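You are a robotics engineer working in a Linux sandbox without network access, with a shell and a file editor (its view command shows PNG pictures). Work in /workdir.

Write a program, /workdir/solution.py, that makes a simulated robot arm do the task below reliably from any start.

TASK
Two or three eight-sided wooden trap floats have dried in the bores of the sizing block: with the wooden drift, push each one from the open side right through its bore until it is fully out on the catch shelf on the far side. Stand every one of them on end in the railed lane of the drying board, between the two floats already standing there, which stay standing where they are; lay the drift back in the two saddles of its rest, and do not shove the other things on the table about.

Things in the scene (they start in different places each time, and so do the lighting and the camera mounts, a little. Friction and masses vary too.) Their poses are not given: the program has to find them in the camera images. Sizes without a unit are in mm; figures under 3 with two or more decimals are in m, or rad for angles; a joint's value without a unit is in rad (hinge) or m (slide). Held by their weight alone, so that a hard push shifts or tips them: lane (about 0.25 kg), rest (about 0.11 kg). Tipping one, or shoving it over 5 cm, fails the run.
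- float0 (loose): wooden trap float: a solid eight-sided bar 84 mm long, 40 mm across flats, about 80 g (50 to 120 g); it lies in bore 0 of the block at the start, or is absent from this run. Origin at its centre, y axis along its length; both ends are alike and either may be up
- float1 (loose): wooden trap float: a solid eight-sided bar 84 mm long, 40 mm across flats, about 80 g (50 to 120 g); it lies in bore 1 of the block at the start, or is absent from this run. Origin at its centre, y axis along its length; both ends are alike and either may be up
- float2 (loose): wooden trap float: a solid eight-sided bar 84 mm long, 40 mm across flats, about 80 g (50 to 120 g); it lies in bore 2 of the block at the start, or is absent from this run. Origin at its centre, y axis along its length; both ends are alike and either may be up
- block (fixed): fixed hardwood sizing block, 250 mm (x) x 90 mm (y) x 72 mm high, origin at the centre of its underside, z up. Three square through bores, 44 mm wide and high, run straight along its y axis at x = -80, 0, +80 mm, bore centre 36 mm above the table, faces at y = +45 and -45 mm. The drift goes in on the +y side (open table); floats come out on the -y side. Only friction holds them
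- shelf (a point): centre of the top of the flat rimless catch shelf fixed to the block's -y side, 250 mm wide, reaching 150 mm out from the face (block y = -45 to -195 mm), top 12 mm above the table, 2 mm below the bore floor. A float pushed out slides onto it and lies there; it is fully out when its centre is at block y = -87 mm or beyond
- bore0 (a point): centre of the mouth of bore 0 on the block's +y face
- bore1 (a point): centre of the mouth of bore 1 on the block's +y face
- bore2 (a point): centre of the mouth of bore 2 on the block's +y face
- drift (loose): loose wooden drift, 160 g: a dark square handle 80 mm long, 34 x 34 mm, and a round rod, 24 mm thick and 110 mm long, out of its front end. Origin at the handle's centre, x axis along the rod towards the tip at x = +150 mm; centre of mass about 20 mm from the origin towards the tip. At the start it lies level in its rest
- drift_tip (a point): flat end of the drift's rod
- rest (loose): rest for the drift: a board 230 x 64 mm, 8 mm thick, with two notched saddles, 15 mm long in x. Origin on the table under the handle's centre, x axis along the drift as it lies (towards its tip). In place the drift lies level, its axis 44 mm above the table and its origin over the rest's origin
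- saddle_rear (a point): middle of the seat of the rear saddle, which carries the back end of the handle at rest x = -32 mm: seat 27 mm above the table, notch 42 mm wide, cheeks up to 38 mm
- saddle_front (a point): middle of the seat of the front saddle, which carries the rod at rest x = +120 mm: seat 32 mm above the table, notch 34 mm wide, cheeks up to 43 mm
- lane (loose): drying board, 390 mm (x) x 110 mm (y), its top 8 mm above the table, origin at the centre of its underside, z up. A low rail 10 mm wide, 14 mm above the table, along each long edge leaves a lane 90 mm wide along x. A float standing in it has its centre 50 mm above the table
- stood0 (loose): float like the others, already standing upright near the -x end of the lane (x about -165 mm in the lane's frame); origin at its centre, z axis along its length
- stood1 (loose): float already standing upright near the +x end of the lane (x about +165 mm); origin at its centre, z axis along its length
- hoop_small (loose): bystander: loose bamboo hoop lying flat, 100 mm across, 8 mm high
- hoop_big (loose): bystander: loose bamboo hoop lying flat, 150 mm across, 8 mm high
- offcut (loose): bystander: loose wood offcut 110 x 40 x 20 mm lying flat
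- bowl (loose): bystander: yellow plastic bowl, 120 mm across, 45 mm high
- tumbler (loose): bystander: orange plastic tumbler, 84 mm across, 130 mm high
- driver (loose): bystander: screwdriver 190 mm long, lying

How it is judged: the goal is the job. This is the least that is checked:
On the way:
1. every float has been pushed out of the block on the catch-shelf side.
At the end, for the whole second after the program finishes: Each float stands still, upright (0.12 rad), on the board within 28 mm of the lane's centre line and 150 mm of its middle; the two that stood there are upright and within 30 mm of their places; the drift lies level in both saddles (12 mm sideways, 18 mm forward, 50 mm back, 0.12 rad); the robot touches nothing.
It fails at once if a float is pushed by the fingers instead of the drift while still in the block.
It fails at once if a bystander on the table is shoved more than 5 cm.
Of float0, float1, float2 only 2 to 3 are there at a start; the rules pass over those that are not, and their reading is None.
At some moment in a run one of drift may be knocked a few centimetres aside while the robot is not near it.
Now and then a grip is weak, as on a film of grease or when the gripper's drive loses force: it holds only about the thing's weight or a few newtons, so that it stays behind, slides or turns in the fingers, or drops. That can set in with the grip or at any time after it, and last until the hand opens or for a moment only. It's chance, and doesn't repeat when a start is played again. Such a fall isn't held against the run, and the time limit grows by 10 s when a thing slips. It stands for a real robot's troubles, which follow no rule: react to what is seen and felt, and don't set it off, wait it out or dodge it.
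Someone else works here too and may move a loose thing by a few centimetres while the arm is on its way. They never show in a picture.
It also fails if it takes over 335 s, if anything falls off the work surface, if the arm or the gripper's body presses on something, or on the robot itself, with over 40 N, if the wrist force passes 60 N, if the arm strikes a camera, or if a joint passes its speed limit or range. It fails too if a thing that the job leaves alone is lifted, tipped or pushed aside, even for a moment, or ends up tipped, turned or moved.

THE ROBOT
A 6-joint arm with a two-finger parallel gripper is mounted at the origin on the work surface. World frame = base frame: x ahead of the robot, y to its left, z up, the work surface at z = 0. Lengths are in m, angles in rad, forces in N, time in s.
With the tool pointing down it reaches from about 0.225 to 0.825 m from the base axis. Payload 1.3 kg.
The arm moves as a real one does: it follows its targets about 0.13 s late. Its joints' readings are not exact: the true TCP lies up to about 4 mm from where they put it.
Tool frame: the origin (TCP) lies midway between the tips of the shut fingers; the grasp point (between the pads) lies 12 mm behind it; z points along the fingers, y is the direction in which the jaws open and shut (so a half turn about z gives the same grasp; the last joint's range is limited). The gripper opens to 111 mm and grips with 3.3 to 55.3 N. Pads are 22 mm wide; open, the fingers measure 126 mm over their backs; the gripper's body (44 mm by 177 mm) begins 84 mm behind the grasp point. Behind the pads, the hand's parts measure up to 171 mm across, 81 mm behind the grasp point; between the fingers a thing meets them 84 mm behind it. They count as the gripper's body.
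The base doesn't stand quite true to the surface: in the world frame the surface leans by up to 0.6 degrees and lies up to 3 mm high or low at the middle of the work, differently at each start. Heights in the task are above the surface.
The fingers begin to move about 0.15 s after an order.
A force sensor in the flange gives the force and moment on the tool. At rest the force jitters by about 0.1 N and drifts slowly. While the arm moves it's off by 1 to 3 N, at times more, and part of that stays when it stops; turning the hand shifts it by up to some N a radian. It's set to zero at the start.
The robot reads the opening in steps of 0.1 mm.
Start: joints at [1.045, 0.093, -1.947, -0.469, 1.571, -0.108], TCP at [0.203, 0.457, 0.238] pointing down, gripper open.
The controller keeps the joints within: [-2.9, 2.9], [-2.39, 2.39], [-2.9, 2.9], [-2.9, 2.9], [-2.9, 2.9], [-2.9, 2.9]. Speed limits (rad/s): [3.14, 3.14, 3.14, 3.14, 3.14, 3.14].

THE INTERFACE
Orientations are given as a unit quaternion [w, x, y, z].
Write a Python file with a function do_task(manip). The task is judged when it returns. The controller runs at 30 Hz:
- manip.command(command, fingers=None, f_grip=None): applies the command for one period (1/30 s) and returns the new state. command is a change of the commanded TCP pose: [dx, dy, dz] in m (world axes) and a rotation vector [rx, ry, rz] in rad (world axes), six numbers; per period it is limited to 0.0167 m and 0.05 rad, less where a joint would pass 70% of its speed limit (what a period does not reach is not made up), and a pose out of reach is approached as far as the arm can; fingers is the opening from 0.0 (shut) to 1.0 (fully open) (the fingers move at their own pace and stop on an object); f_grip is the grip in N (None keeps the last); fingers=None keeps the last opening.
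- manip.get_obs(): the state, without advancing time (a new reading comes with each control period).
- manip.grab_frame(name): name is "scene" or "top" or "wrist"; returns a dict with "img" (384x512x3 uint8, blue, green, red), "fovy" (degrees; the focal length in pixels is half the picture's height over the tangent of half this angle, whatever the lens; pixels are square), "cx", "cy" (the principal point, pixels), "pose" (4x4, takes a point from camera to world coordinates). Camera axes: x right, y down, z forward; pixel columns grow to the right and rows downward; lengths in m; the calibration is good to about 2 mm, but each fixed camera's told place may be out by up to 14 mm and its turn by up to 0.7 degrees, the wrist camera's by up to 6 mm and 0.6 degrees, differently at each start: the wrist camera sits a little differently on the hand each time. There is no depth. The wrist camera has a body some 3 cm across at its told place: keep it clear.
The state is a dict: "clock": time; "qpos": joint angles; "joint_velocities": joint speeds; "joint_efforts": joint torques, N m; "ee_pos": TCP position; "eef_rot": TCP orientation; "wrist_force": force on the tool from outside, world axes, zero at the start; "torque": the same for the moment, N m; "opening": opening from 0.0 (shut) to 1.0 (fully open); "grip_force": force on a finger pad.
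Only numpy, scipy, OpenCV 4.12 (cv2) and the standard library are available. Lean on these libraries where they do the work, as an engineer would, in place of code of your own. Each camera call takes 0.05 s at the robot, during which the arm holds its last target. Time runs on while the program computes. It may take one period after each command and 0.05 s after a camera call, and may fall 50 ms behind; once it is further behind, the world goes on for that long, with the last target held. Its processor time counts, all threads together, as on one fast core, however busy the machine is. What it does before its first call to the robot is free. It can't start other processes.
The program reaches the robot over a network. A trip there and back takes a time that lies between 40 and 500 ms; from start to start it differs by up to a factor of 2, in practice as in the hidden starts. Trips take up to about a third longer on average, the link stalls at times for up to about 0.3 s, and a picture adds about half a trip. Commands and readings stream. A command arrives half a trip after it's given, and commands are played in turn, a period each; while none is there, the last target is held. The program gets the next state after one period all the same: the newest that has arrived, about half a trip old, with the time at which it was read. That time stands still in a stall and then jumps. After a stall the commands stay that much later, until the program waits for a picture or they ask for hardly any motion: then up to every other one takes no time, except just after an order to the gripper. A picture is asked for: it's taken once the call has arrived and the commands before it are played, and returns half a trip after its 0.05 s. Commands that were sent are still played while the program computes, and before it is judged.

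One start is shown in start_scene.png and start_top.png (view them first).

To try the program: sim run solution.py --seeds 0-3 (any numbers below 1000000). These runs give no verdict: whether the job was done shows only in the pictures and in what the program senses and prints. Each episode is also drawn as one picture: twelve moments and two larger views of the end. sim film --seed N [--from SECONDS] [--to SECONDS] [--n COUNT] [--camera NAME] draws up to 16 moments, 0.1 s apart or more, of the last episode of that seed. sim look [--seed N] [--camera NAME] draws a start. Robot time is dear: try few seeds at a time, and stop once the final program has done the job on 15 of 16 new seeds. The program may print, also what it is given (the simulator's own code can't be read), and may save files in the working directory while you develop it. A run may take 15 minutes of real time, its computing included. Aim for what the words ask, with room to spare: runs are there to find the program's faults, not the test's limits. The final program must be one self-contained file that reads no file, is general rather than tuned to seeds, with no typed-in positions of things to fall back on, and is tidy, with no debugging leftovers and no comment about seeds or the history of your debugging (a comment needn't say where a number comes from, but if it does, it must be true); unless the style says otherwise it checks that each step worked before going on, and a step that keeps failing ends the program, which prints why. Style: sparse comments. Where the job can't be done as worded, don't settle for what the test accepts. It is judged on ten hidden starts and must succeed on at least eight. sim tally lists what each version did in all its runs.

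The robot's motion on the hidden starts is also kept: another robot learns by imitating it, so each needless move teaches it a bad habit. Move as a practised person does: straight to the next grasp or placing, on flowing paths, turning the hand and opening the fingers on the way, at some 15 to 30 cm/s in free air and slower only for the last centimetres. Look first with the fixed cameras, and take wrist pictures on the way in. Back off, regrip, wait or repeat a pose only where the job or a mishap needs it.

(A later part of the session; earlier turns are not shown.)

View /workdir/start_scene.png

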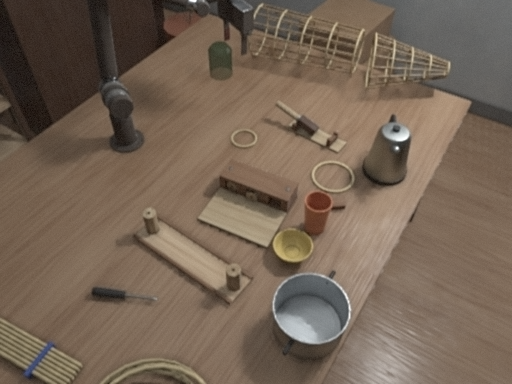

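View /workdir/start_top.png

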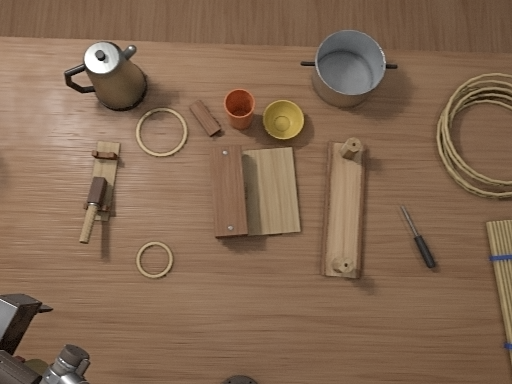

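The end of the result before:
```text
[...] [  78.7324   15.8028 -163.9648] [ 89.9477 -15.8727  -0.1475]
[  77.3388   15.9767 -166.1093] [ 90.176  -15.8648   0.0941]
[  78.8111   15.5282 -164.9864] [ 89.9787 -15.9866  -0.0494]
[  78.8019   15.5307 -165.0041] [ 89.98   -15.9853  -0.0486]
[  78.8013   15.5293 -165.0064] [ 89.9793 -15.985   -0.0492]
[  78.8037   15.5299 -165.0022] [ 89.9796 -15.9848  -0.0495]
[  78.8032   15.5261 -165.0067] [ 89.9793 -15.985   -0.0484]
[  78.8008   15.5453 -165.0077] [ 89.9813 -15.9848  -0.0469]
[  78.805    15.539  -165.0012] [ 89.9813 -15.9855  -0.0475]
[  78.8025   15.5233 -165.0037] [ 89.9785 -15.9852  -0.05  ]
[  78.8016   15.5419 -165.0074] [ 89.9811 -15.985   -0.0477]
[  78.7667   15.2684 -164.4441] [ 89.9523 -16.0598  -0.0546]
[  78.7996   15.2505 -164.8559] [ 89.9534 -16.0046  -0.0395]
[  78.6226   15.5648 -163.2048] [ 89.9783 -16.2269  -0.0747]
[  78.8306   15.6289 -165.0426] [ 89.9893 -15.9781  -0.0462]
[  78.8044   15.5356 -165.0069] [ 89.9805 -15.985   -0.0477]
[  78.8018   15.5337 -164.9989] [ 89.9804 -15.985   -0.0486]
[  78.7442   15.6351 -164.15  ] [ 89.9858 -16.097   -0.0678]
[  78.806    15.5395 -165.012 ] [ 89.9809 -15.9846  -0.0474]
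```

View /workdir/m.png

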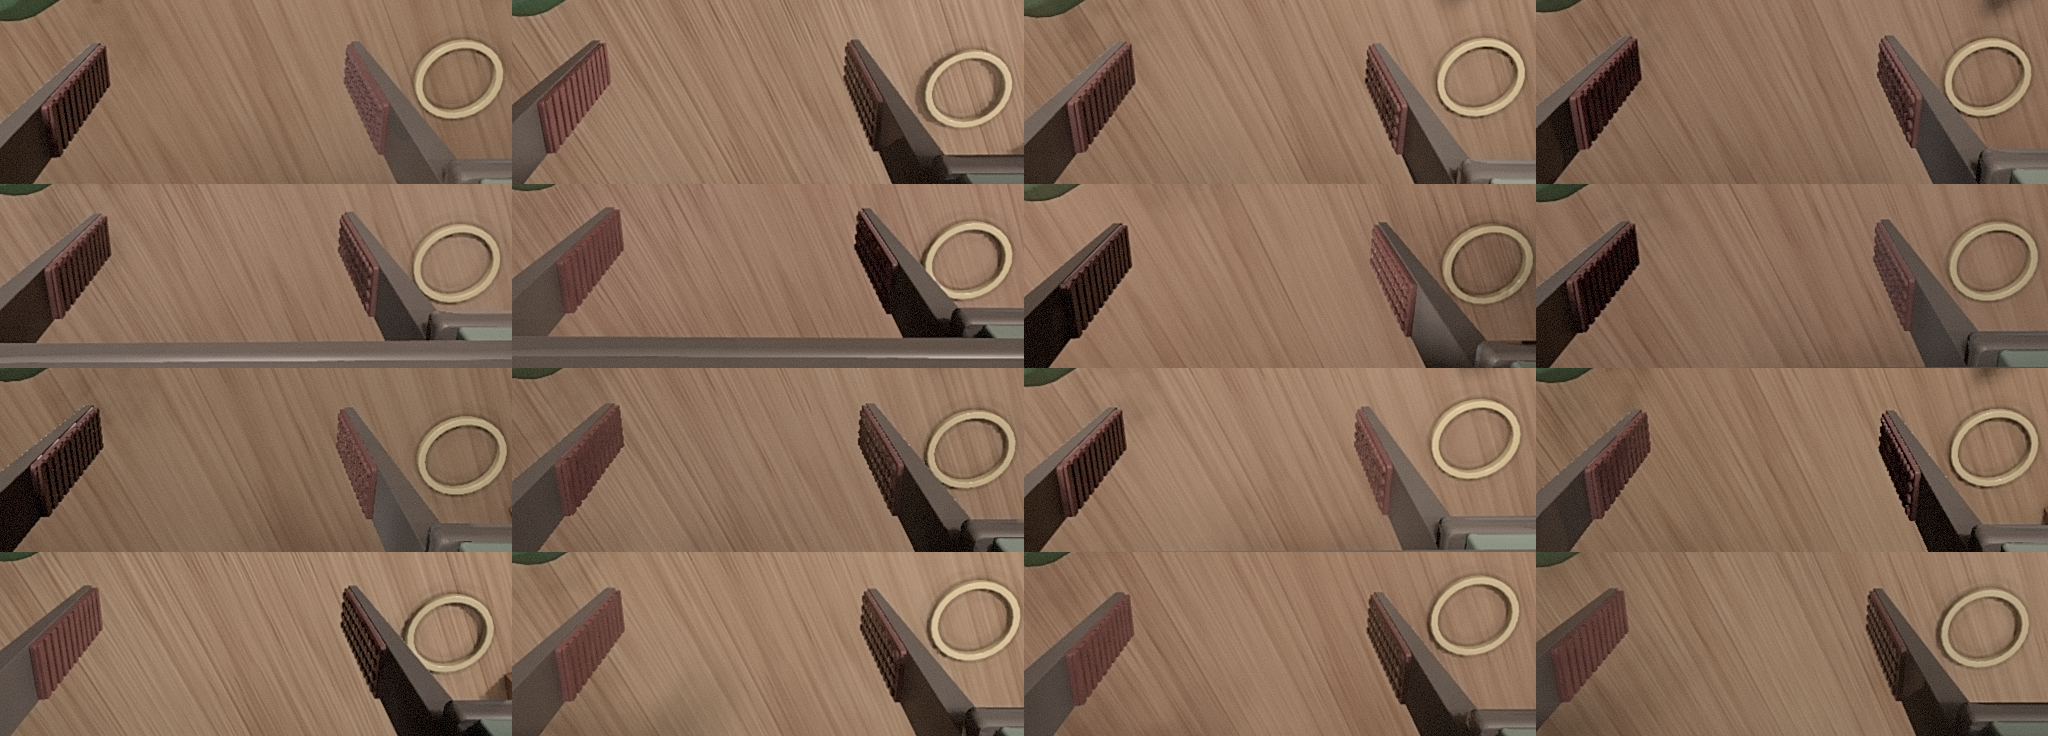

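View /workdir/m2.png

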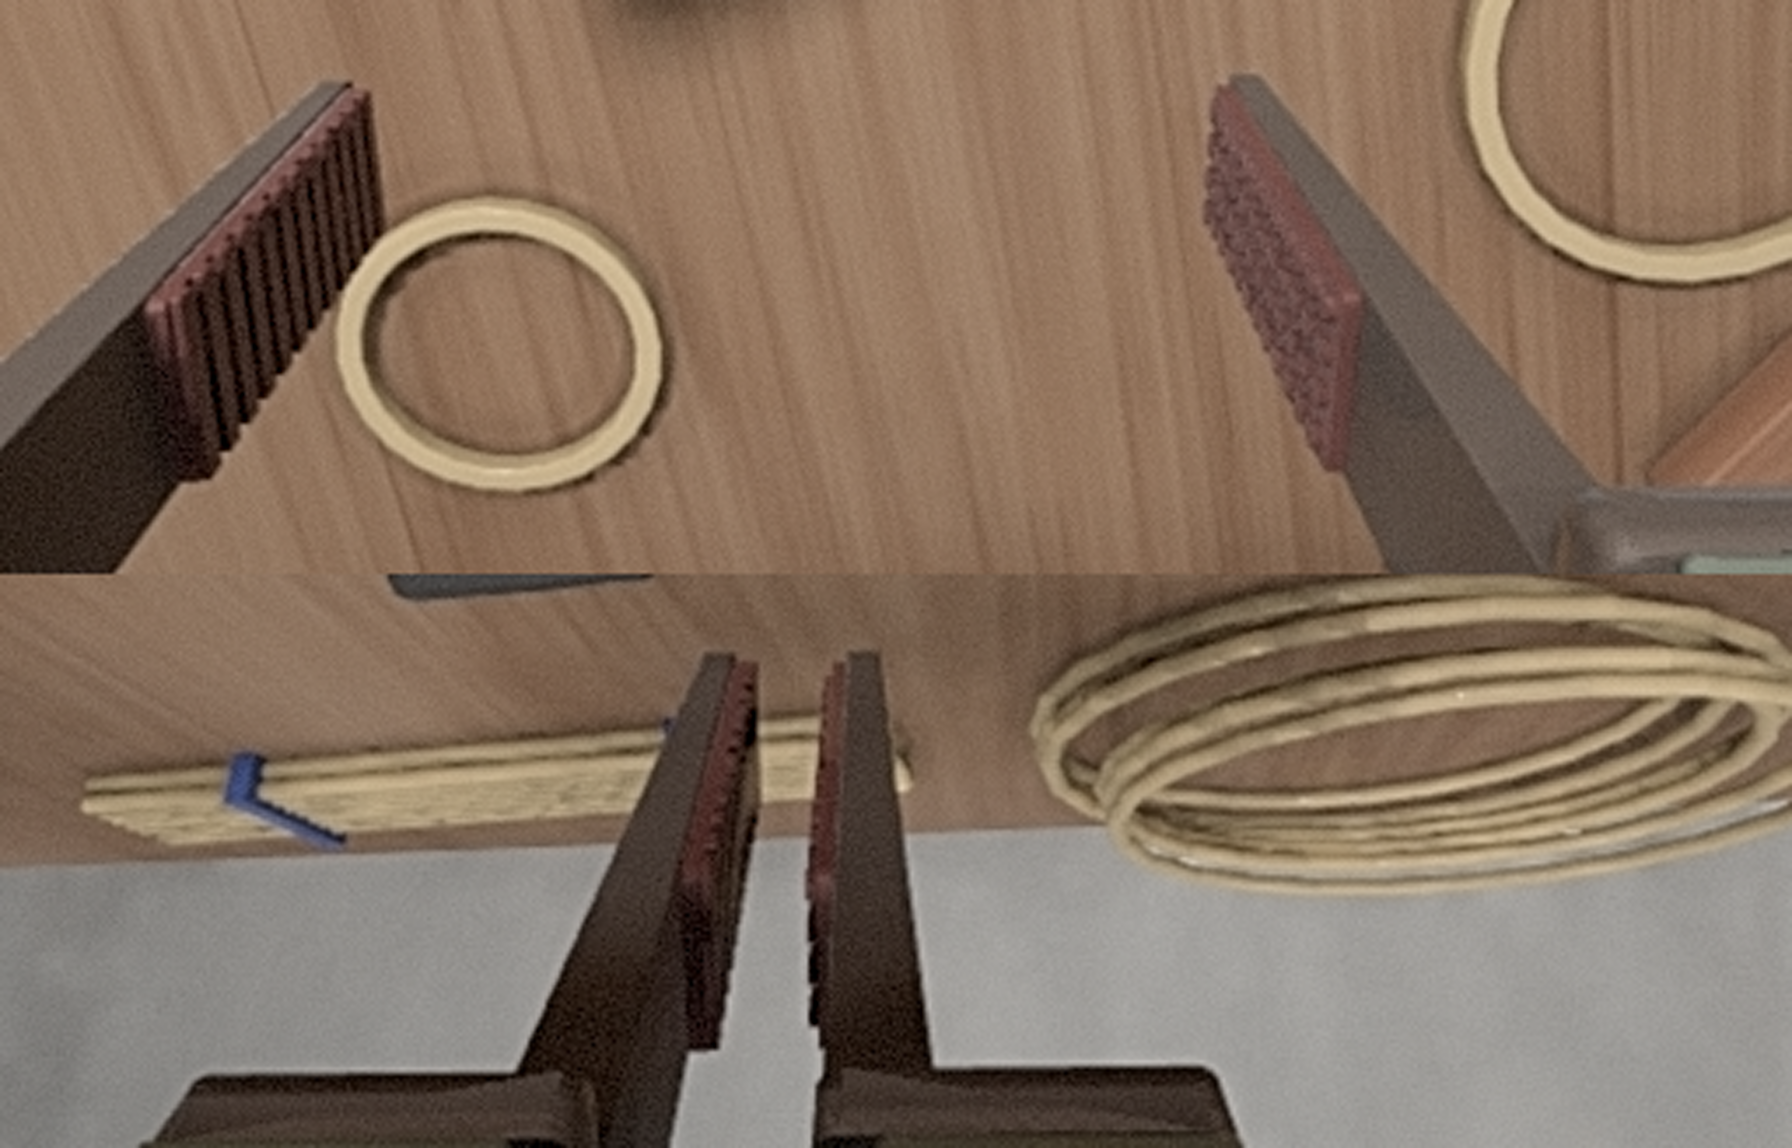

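```bash
cd /workdir; cat > kin2.py <<'E'
from util import *
from scipy.spatial.transform import Rotation as Ro
from scipy.optimize import least_squares
log,fr=pickle.load(open('data/p1.pkl','rb'))
def T(ax,q,t):
    M=np.eye(4); M[:3,:3]=Ro.from_rotvec(np.array(ax)*q).as_matrix(); M[:3,3]=t; return M
def fk(q):
    M=T([0,0,1],q[0],[0,0,0])@T([0,1,0],q[1],[0,0,.2061])@T([0,-1,0],q[2],[0,0,.4106])@T([0,1,0],q[3],[0,.0537,.3373])@T([0,0,1],q[4]-np.pi/2,[0,0,.1582])@T([1,0,0],q[5],[0,0,0])
    return M[:3,3]+M[:3,0]*.2238,M[:3,:3]@np.array([[0,0,1],[0,-1,0],[1,0,0.]])
qn=[1.045, 0.093, -1.947, -0.469, 1.571, -0.108]
pn,Rn=fk(qn); print(pn,Rn)
for s in range(16): print(load(s)['obs']['qpos']-qn,(load(s)['obs']['ee_pos']-pn)*1e3)
o0=load(0)['obs']; dp=pn-o0['ee_pos']; R0=Ro.from_quat(np.roll(o0['eef_rot'],-1)).as_matrix()
for i in list(range(0,10,2))+list(range(54,72))+list(range(134,142))+list(range(158,170))+list(range(236,248))+list(range(420,450,2)):
    o,p,Rm=log[i]; p=p+dp; Rm=Rm@R0.T@Rn
    r=least_squares(lambda q:np.r_[fk(q)[0]-p,Ro.from_matrix(fk(q)[1]@Rm.T).as_rotvec()],o['qpos'])
    print(i,round(o['clock'],3),(o['qpos']-r.x)*1e3,(o['ee_pos']-p)*1e3,round(o['opening'],3))
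E
python3 kin2.py
```

```text
[0.203  0.457  0.2386] [[ 0.4057  0.914  -0.0003]
 [ 0.914  -0.4057 -0.0001]
 [-0.0002 -0.0002 -1.    ]]
[ 0.0009 -0.0002 -0.0071  0.0093  0.0016  0.0004] [-3.1139 -3.7716 -4.7204]
[ 0.0047 -0.0002 -0.0071  0.0095  0.0054  0.0004] [-5.5896 -2.6287 -4.7503]
[ 0.0001 -0.0002 -0.0071  0.0093  0.001   0.0004] [-2.6497 -3.9922 -4.7208]
[-0.0039 -0.0002 -0.0071  0.0093 -0.0028  0.0004] [-0.104  -5.2222 -4.7161]
[ 0.003  -0.0002 -0.0071  0.0093  0.0038  0.0004] [-4.5053 -3.1087 -4.7282]
[ 0.0011 -0.0002 -0.0071  0.0093  0.0027  0.0004] [-3.4093 -3.6101 -4.7185]
[ 0.0045 -0.0002 -0.0071  0.0093  0.0042  0.0004] [-5.2767 -2.7573 -4.7231]
[-0.0012 -0.0002 -0.0071  0.0093 -0.0005  0.0004] [-1.7686 -4.4182 -4.7191]
[ 0.0018  0.0109 -0.0068  0.0094  0.0017  0.0004] [ -3.3864  -3.2598 -10.0906]
[ 0.0036  0.0109 -0.0068  0.0094  0.0037  0.0004] [ -4.5667  -2.6767 -10.0711]
[ 0.0046  0.011  -0.0068  0.0095  0.0054  0.0004] [ -5.3869  -2.2984 -10.1037]
[-0.0026  0.0109 -0.0068  0.0093 -0.0036  0.0004] [ -0.3178  -4.7494 -10.0734]
[-0.0038 -0.0002 -0.0071  0.0093 -0.0021  0.0004] [-0.2529 -5.1412 -4.7202]
[ 0.0038 -0.0002 -0.0071  0.0093  0.004   0.0004] [-4.907  -2.9217 -4.7224]
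[-0.0033  0.0109 -0.0068  0.0093 -0.0046  0.0004] [  0.159   -4.9878 -10.0704]
[ 0.0002 -0.0002 -0.0071  0.0093  0.0011  0.0004] [-2.7158 -3.9611 -4.7218]
0 0.267 [ 1.3946 -0.3183 -7.0996  9.4178  1.5945  1.1304] [-3.3577 -3.7021 -4.6755] 1.0
2 0.358 [ 5.4965 -1.1325 -7.2063 10.232   1.6128  6.8339] [-5.3594 -3.077  -4.4484] 1.0
4 0.425 [13.3566 -2.7641 -7.4947 11.7819  1.5688 17.8346] [-9.1911 -1.89   -4.0139] 1.0
6 0.492 [24.7437 -5.2618 -8.0647 14.0162  1.5997 33.2708] [-14.7798  -0.1528  -3.3843] 1.0
8 0.558 [38.7097 -8.6703 -9.1833 16.197   2.232  48.7859] [-21.7564   2.1173  -2.5421] 1.0
54 2.1 [ 29.0499 -39.4231 -45.6052  -8.523  -11.7178  48.7786] [-22.4776   3.7534   4.3072] 1.0
55 2.125 [ 26.0319 -37.1999 -43.1063  -8.1361 -10.966   45.2297] [-20.7142   3.0022   4.089 ] 1.0
56 2.158 [ 20.9287 -32.803  -37.9219  -7.4157  -9.436   39.058 ] [-17.4733   1.8558   3.7199] 1.0
57 2.192 [ 15.5322 -28.0354 -32.2851  -6.5011  -8.15    32.6969] [-13.9908   0.5295   3.2814] 1.0
58 2.225 [  9.7784 -22.9852 -26.3387  -5.4438  -7.0412  26.1432] [-10.289   -1.0134   2.771 ] 1.0
59 2.258 [  4.4476 -18.0284 -20.5613  -4.4134  -7.4801  20.028 ] [-6.6175 -2.7137  2.23  ] 1.0
60 2.292 [  1.3619 -13.6849 -15.5578  -3.4889  -6.8281  14.6854] [-4.1193 -3.2517  1.7184] 1.0
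61 2.325 [  0.2502 -10.0809 -11.4426  -2.6522  -4.4154  10.2428] [-2.8086 -2.6378  1.2626] 1.0
62 2.358 [-0.3406 -7.2238 -8.1735 -2.0072 -2.5777  6.8152] [-1.8603 -2.019   0.9047] 1.0
63 2.392 [-0.9829 -5.0721 -5.7326 -1.5514 -1.2663  4.3656] [-1.0677 -1.6679  0.6285] 1.0
64 2.425 [-1.4882 -3.595  -4.0756 -1.2245 -1.4725  2.725 ] [-0.3829 -1.6782  0.4251] 1.0
65 2.467 [-1.7448 -2.4498 -2.7816 -0.9645 -2.8578  1.5007] [ 0.2404 -1.8538  0.2681] 1.0
66 2.5 [-1.7068 -1.8835 -2.1351 -0.8457 -2.0971  0.9366] [ 0.3281 -1.5768  0.1972] 1.0
67 2.683 [-0.8007 -0.8724 -1.0909 -0.6286 -0.8475 -0.8889] [ 0.1559 -0.7031  0.0193] 1.0
68 2.725 [-0.8282 -1.0393 -1.4091 -0.701  -0.6896 -3.9501] [ 0.058  -0.74   -0.0115] 1.0
69 2.75 [-0.8461 -1.4252 -2.0107 -0.8588 -0.5961 -8.9606] [-0.1121 -0.8294 -0.0234] 1.0
70 2.783 [ -0.8414  -1.9732  -2.8428  -1.0606  -0.4199 -15.8784] [-0.3664 -0.9312 -0.0334] 1.0
71 2.825 [ -0.8037  -2.6274  -3.8356  -1.2971  -0.1618 -24.6282] [-0.6877 -1.0278 -0.0454] 1.0
134 4.917 [ -1.3184  -3.4647  -7.2137  -3.4905  10.0803 -31.2526] [-2.1442  0.3012 -0.6048] 1.0
135 4.95 [ -1.3189  -2.4463  -5.4305  -2.5995   9.9847 -21.0572] [-1.7634  0.5016 -0.6036] 1.0
136 4.983 [ -1.3233  -1.6086  -3.9607  -1.8407   9.8443 -13.4555] [-1.4458  0.6497 -0.6055] 1.0
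137 5.025 [-1.3153 -0.8507 -2.5601 -1.106   9.556  -6.4132] [-1.1328  0.7666 -0.5817] 1.0
138 5.05 [-1.3043 -0.5449 -1.9531 -0.8046  9.2931 -3.4914] [-0.9812  0.7969 -0.553 ] 1.0
139 5.083 [-1.2532 -0.313  -1.3752 -0.5207  7.6686 -0.9021] [-0.6953  0.5843 -0.4831] 1.0
140 5.117 [-1.2726 -0.2004 -1.0042 -0.343   6.7728  0.6305] [-0.5071  0.4472 -0.4126] 1.0
141 5.158 [-1.2909 -0.1522 -0.7176 -0.2098  5.5087  1.5831] [-0.2943  0.2299 -0.3298] 1.0
158 6.158 [  2.1712 -37.5581  39.1192  72.4096   0.021    0.6215] [ 1.4298  2.5921 31.37  ] 1.0
159 6.192 [  2.1518 -28.2381  30.8659  56.027   -0.0105   0.6199] [ 1.2325  2.4506 23.894 ] 1.0
160 6.225 [  2.1145 -19.7364  23.6907  41.7455  -0.059    0.6245] [ 0.9772  2.2555 17.1479] 1.0
161 6.267 [  2.0896 -10.9805  16.5928  27.6301  -0.0372   0.6249] [ 0.6115  2.0228 10.256 ] 1.0
162 6.292 [ 2.1045 -7.0546 13.3573 21.1356 -0.0408  0.6185] [0.4265 1.9233 7.1763] 1.0
163 6.325 [ 2.1323 -3.5965 10.0694 14.457  -0.0388  0.622 ] [0.2717 1.8536 4.4292] 1.0
164 6.358 [ 2.1439 -1.8245  8.005   9.542  -0.0017  0.6255] [0.334  1.9098 3.0964] 1.0
165 6.4 [ 2.1473 -1.0825  6.639   5.2498 -0.0311  0.6246] [0.6118 2.0707 2.6785] 1.0
166 6.433 [ 2.148  -1.0184  5.9248  3.1352 -0.0633  0.6193] [0.7586 2.1506 2.6624] 1.0
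167 6.617 [ 2.2877 -0.7605  2.3777  0.6454 -0.2901  1.438 ] [-0.081   1.7012  1.336 ] 1.0
168 6.65 [ 2.7144 -0.1328  2.6702  0.5345 -0.3075  4.7625] [-0.1697  1.9838  1.0509] 1.0
169 6.683 [ 3.4107  0.9181  3.4463  0.549  -0.3901 10.2039] [-0.24    2.4746  0.6669] 1.0
236 8.917 [ 14.9967  16.1536   1.4385 -11.6659 -13.8092  41.1447] [ 0.682   6.1229 -7.129 ] 1.0
237 8.95 [ 12.9417  14.4149   0.9585 -10.2707 -13.6083  28.7518] [ 0.6337  4.8978 -6.5419] 1.0
238 8.983 [ 11.0361  12.8043   0.5301  -8.9675 -13.5777  17.1337] [ 0.5974  3.7306 -5.9937] 1.0
239 9.017 [  9.4309  11.453    0.1945  -7.7425 -13.1568   8.3984] [ 0.5233  2.8284 -5.5447] 1.0
240 9.05 [  8.0233  10.0978  -0.1717  -6.2378 -11.2365   2.6975] [ 0.2469  2.3407 -5.1517] 1.0
241 9.083 [ 6.8802  8.723  -0.5009 -4.99   -9.7438 -1.144 ] [ 0.0097  1.9266 -4.6896] 1.0
242 9.117 [ 5.897   7.4319 -0.603  -4.1857 -8.3706 -3.3852] [-0.073   1.6245 -4.1039] 1.0
243 9.15 [ 5.0571  6.2199 -0.5995 -3.586  -7.2279 -4.4958] [-0.0887  1.3744 -3.4845] 1.0
244 9.192 [ 4.194   4.8896 -0.5704 -3.0058 -6.0074 -4.9099] [-0.0905  1.1322 -2.7809] 1.0
245 9.217 [ 3.7519  4.1917 -0.5953 -2.6864 -5.355  -4.9085] [-0.113   1.0086 -2.4323] 1.0
246 9.408 [ 1.0518  0.4574 -0.8935 -2.5946  1.3138 -3.8891] [-0.0643  0.9258 -0.3741] 1.0
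247 9.442 [ 0.1945 -1.1974 -1.6744 -5.9866 11.9234 -3.947 ] [-0.0543  2.8636  0.7958] 1.0
420 16.4 [-13.1476 -25.4328  15.3044  24.8189  53.9037  -5.7092] [4.0298 0.0226 8.4734] 1.0
422 16.492 [ -6.2029 -14.7335   9.6244   7.0904  25.2657  -1.6247] [ 3.5051 -0.5771  7.2978] 1.0
424 16.558 [ -4.1109 -10.6595   7.0422   2.1569  15.0718  -0.6205] [ 2.8104 -0.8406  6.2828] 1.0
426 17.067 [-0.1479 -0.7152 -0.1544 -0.5884  1.4407 -0.1248] [0.1029 0.0879 0.1384] 1.0
428 17.142 [-0.0204 -0.5258 -0.3126 -0.5971  1.1068 -0.1311] [0.0456 0.1266 0.0174] 1.0
430 17.2 [ 0.0246 -0.4531 -0.3989 -0.5939  0.9035 -0.1358] [ 0.0065  0.1315 -0.0288] 1.0
432 17.267 [ 0.0555 -0.4053 -0.4718 -0.6009  0.7285 -0.1323] [-0.0269  0.1307 -0.0576] 0.999
434 17.333 [ 0.0835 -0.374  -0.5244 -0.6013  0.6139 -0.1305] [-0.0492  0.1351 -0.0791] 0.942
436 17.408 [ 0.0889 -0.3602 -0.5579 -0.6034  0.5021 -0.1319] [-0.0689  0.1254 -0.083 ] 0.845
438 17.475 [ 0.0932 -0.3604 -0.5852 -0.6088  0.4335 -0.1272] [-0.0825  0.1205 -0.0822] 0.752
440 17.533 [ 0.0951 -0.3566 -0.6064 -0.6018  0.3849 -0.1328] [-0.0947  0.1171 -0.0866] 0.668
442 17.6 [ 0.1023 -0.3577 -0.6142 -0.6048  0.3508 -0.1265] [-0.0978  0.1166 -0.0833] 0.573
444 17.667 [ 0.094  -0.3612 -0.6193 -0.6079  0.3203 -0.1258] [-0.1037  0.1081 -0.0781] 0.478
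446 17.742 [ 0.0969 -0.3556 -0.6276 -0.6073  0.2908 -0.1328] [-0.1085  0.1063 -0.0802] 0.371
448 17.808 [ 0.0992 -0.3545 -0.6392 -0.6025  0.2841 -0.1333] [-0.1135  0.1081 -0.0853] 0.275
```

```bash
cd /workdir; cat > feat.py <<'E'
from util import *
A=[];B=[]
for s in range(16):
    im=load(s)['top']['img']; 
    l=np.log(cv2.GaussianBlur(im.astype(np.float32),(0,0),1)+8)
    bg=np.log(cv2.resize(cv2.medianBlur(cv2.resize(im,None,fx=.25,fy=.25,interpolation=cv2.INTER_AREA),31),(512,384)).astype(np.float32)+8)
    d=l-bg
    A.append(np.clip(128+1500*(d[...,1]-.62*d[...,2]-.38*d[...,0]),0,255)[70:330,20:480].astype(np.uint8))
    B.append(np.clip(128+d.mean(2,keepdims=True)*150+(d-d.mean(2,keepdims=True))*900,0,255)[70:330,20:480].astype(np.uint8))
cv2.imwrite('m.png',grid(A,4));cv2.imwrite('m2.png',grid(B,4))
E
python3 feat.py
```

View /workdir/m.png

View /workdir/m2.png

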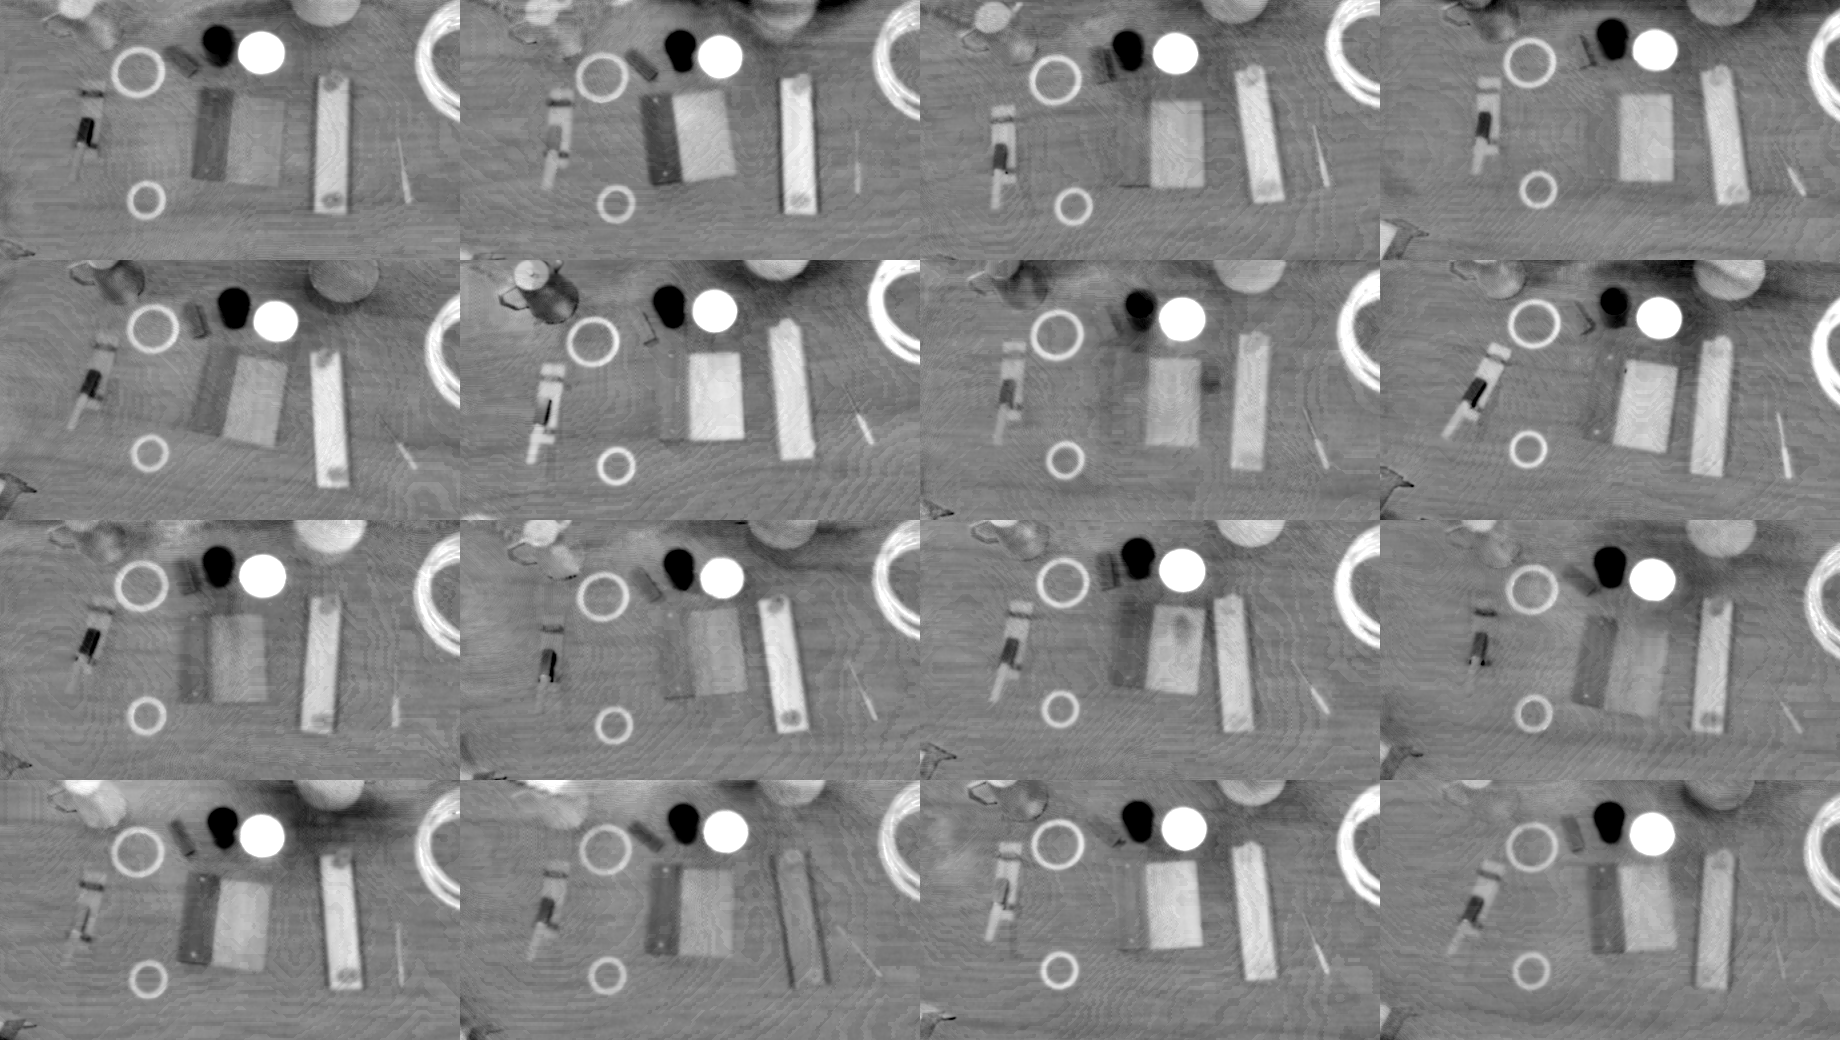

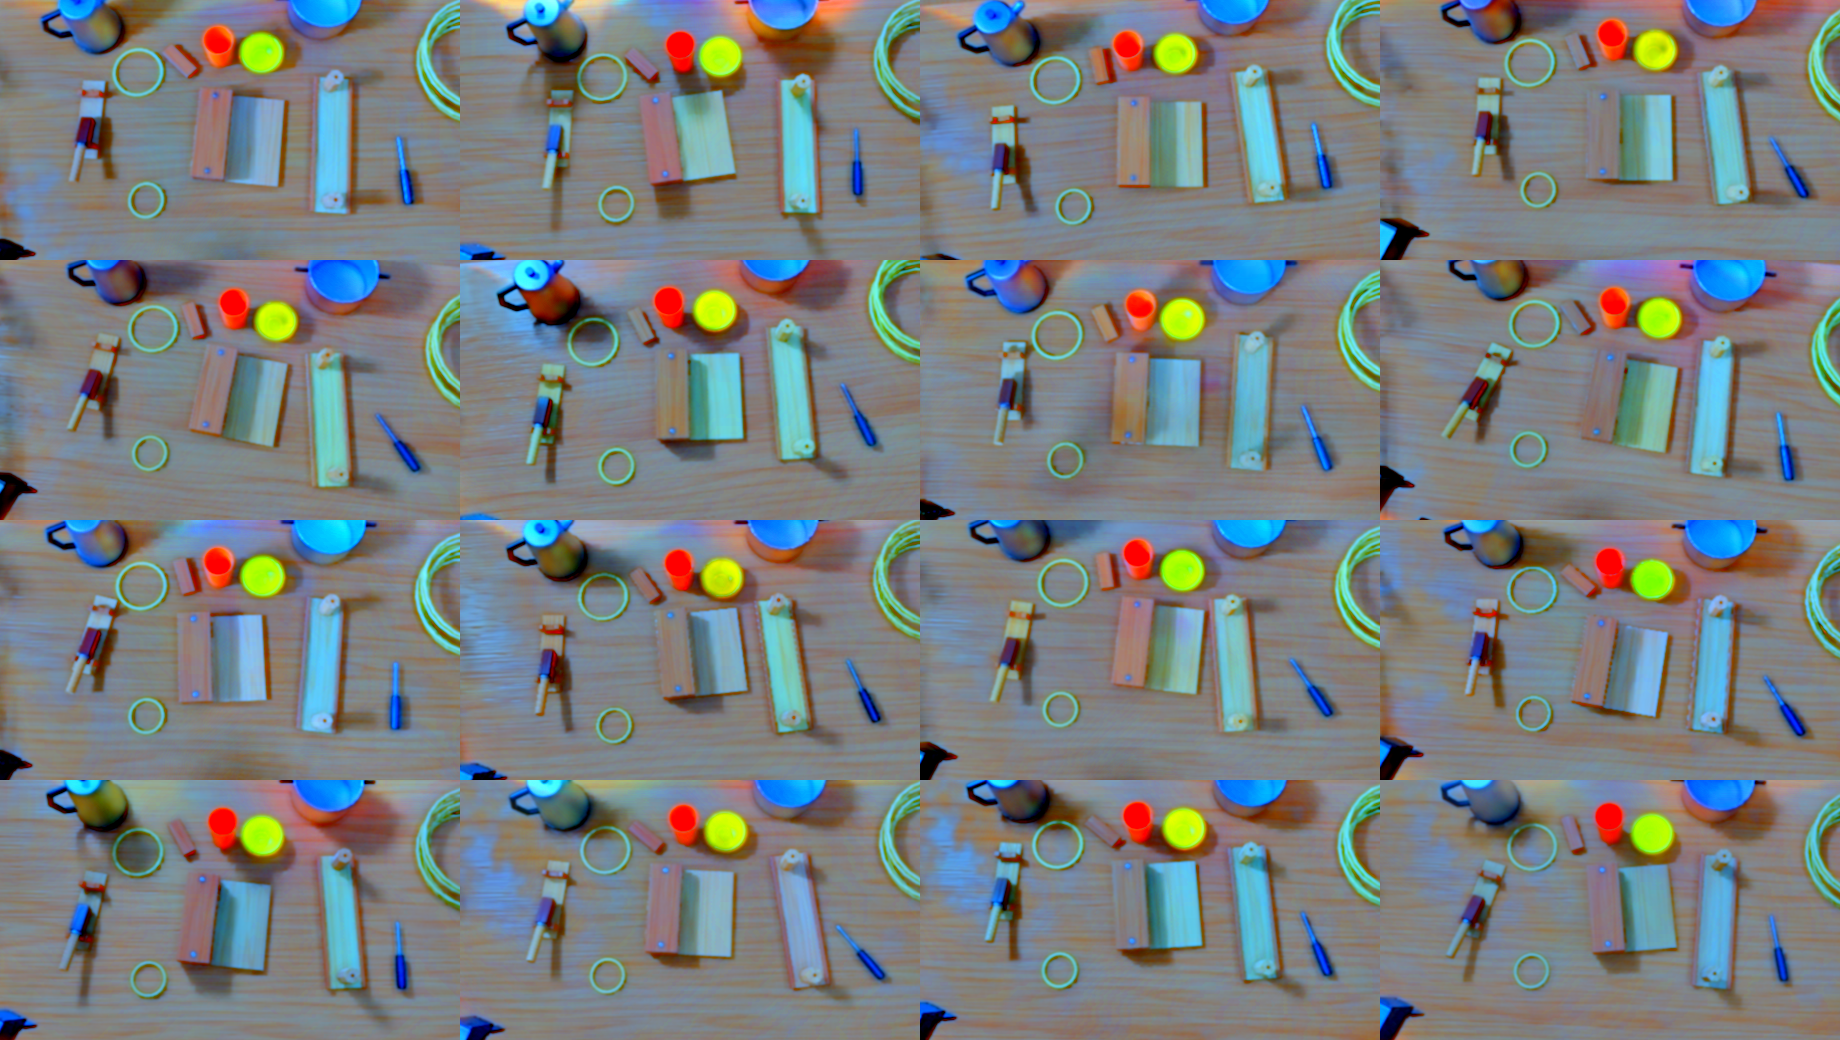

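```bash
cd /workdir; cat > meas.py <<'E'
from util import *
from scipy.spatial.transform import Rotation as Ro
log,fr=pickle.load(open('data/p1.pkl','rb'))
W=[f for n,f,o in fr if n=='wrist']
g=lambda u,v,z: bp(W[0],u/4+100-.375,v/4+50-.375,z)*1e3
c=[g(468,230,.008),g(502,500,.008),g(1466,116,.008),g(1457,395,.008)]
o=(c[0]+c[1])/2; ex=(c[2]+c[3])/2-o; print(np.linalg.norm(ex)); ex/=np.linalg.norm(ex); ey=np.cross([0,0,1],ex)
for n,p in [('c',x) for x in c]+[('rear',g(577,230,.038)),('rear',g(645,222,.038)),('rear',g(583,280,.038)),('rear',g(608,512,.038)),('front',g(1300,148,.043)),('front',g(1380,142,.043)),('front',g(1378,208,.043)),('front',g(1372,432,.043)),('frontbase',g(1243,148,.008))]:
    print(n,np.dot(p-o,ex).round(1),np.dot(p-o,ey).round(1))
M=np.eye(4);M[:3,:3]=Ro.from_euler('ZXY',[89.98,-15.985,-.048],degrees=True).as_matrix();M[:3,3]=[.0788,.01553,-.165]
F=192/np.tan(np.radians(W[0]['fovy'])/2)
def t(u,v,ax,val):
    d=M[:3,:3]@np.array([(u/3.5-.36-W[0]['cx'])/F,(v/3.5-.36+220-W[0]['cy'])/F,1]); return (M[:3,3]+d*(val-M[ax,3])/d[ax])*1e3
for n,u,v in [('Ltip out',325,83),('Ltip in',352,83),('Lpadtip',370,92),('Lpadrear',150,305),('Lout',0,360),('Lin',0,445),('Rtip in',1230,75),('Rtip out',1255,75),('Rpadtip',1215,88),('Rpadrear',1362,295),('Rout',1590,485),('Rin',1545,560)]: print(n,t(u,v,0,.011))
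for n,u,v in [('Lpad tip',385,215),('Lpad rear',215,475),('L',180,485),('L',120,570),('Rpad tip',1205,205),('Rpadrear',1328,468),('R',1342,472),('R',1390,570)]: print(n,t(u,v,0,-.011))
E
python3 meas.py
```

```text
232.39103335723857
c 0.3 32.6
c -0.3 -32.6
c 232.3 32.5
c 232.4 -32.5
rear 26.5 30.9
rear 41.2 31.0
rear 26.5 20.3
rear 26.1 -31.6
front 179.0 31.0
front 195.6 30.4
front 195.5 16.9
front 195.1 -31.3
frontbase 181.1 31.1
Ltip out [ 11.     -55.9076 -10.9754]
Ltip in [ 11.     -52.5049 -10.9717]
Lpadtip [ 11.     -49.1951 -13.7149]
Lpadrear [ 11.     -51.3992 -60.2576]
Lout [ 11.     -59.6413 -68.4328]
Lin [ 11.     -52.706  -79.1305]
Rtip in [11.     58.7838 -8.3349]
Rtip out [11.     61.9813 -8.3314]
Rpadtip [ 11.      55.9138 -12.3923]
Rpadrear [ 11.      58.524  -58.5386]
Rout [ 11.      66.7588 -83.3998]
Rin [ 11.      59.9909 -90.7132]
Lpad tip [-11.     -52.9185  -4.8369]
Lpad rear [-11.     -50.8943 -55.6437]
L [-11.     -53.6029 -57.0517]
L [-11.     -53.3404 -67.9131]
Rpad tip [-11.      58.4689  -1.9948]
Rpadrear [-11.      58.6866 -54.538 ]
R [-11.      59.8837 -55.1111]
R [-11.      60.0179 -67.8073]
```

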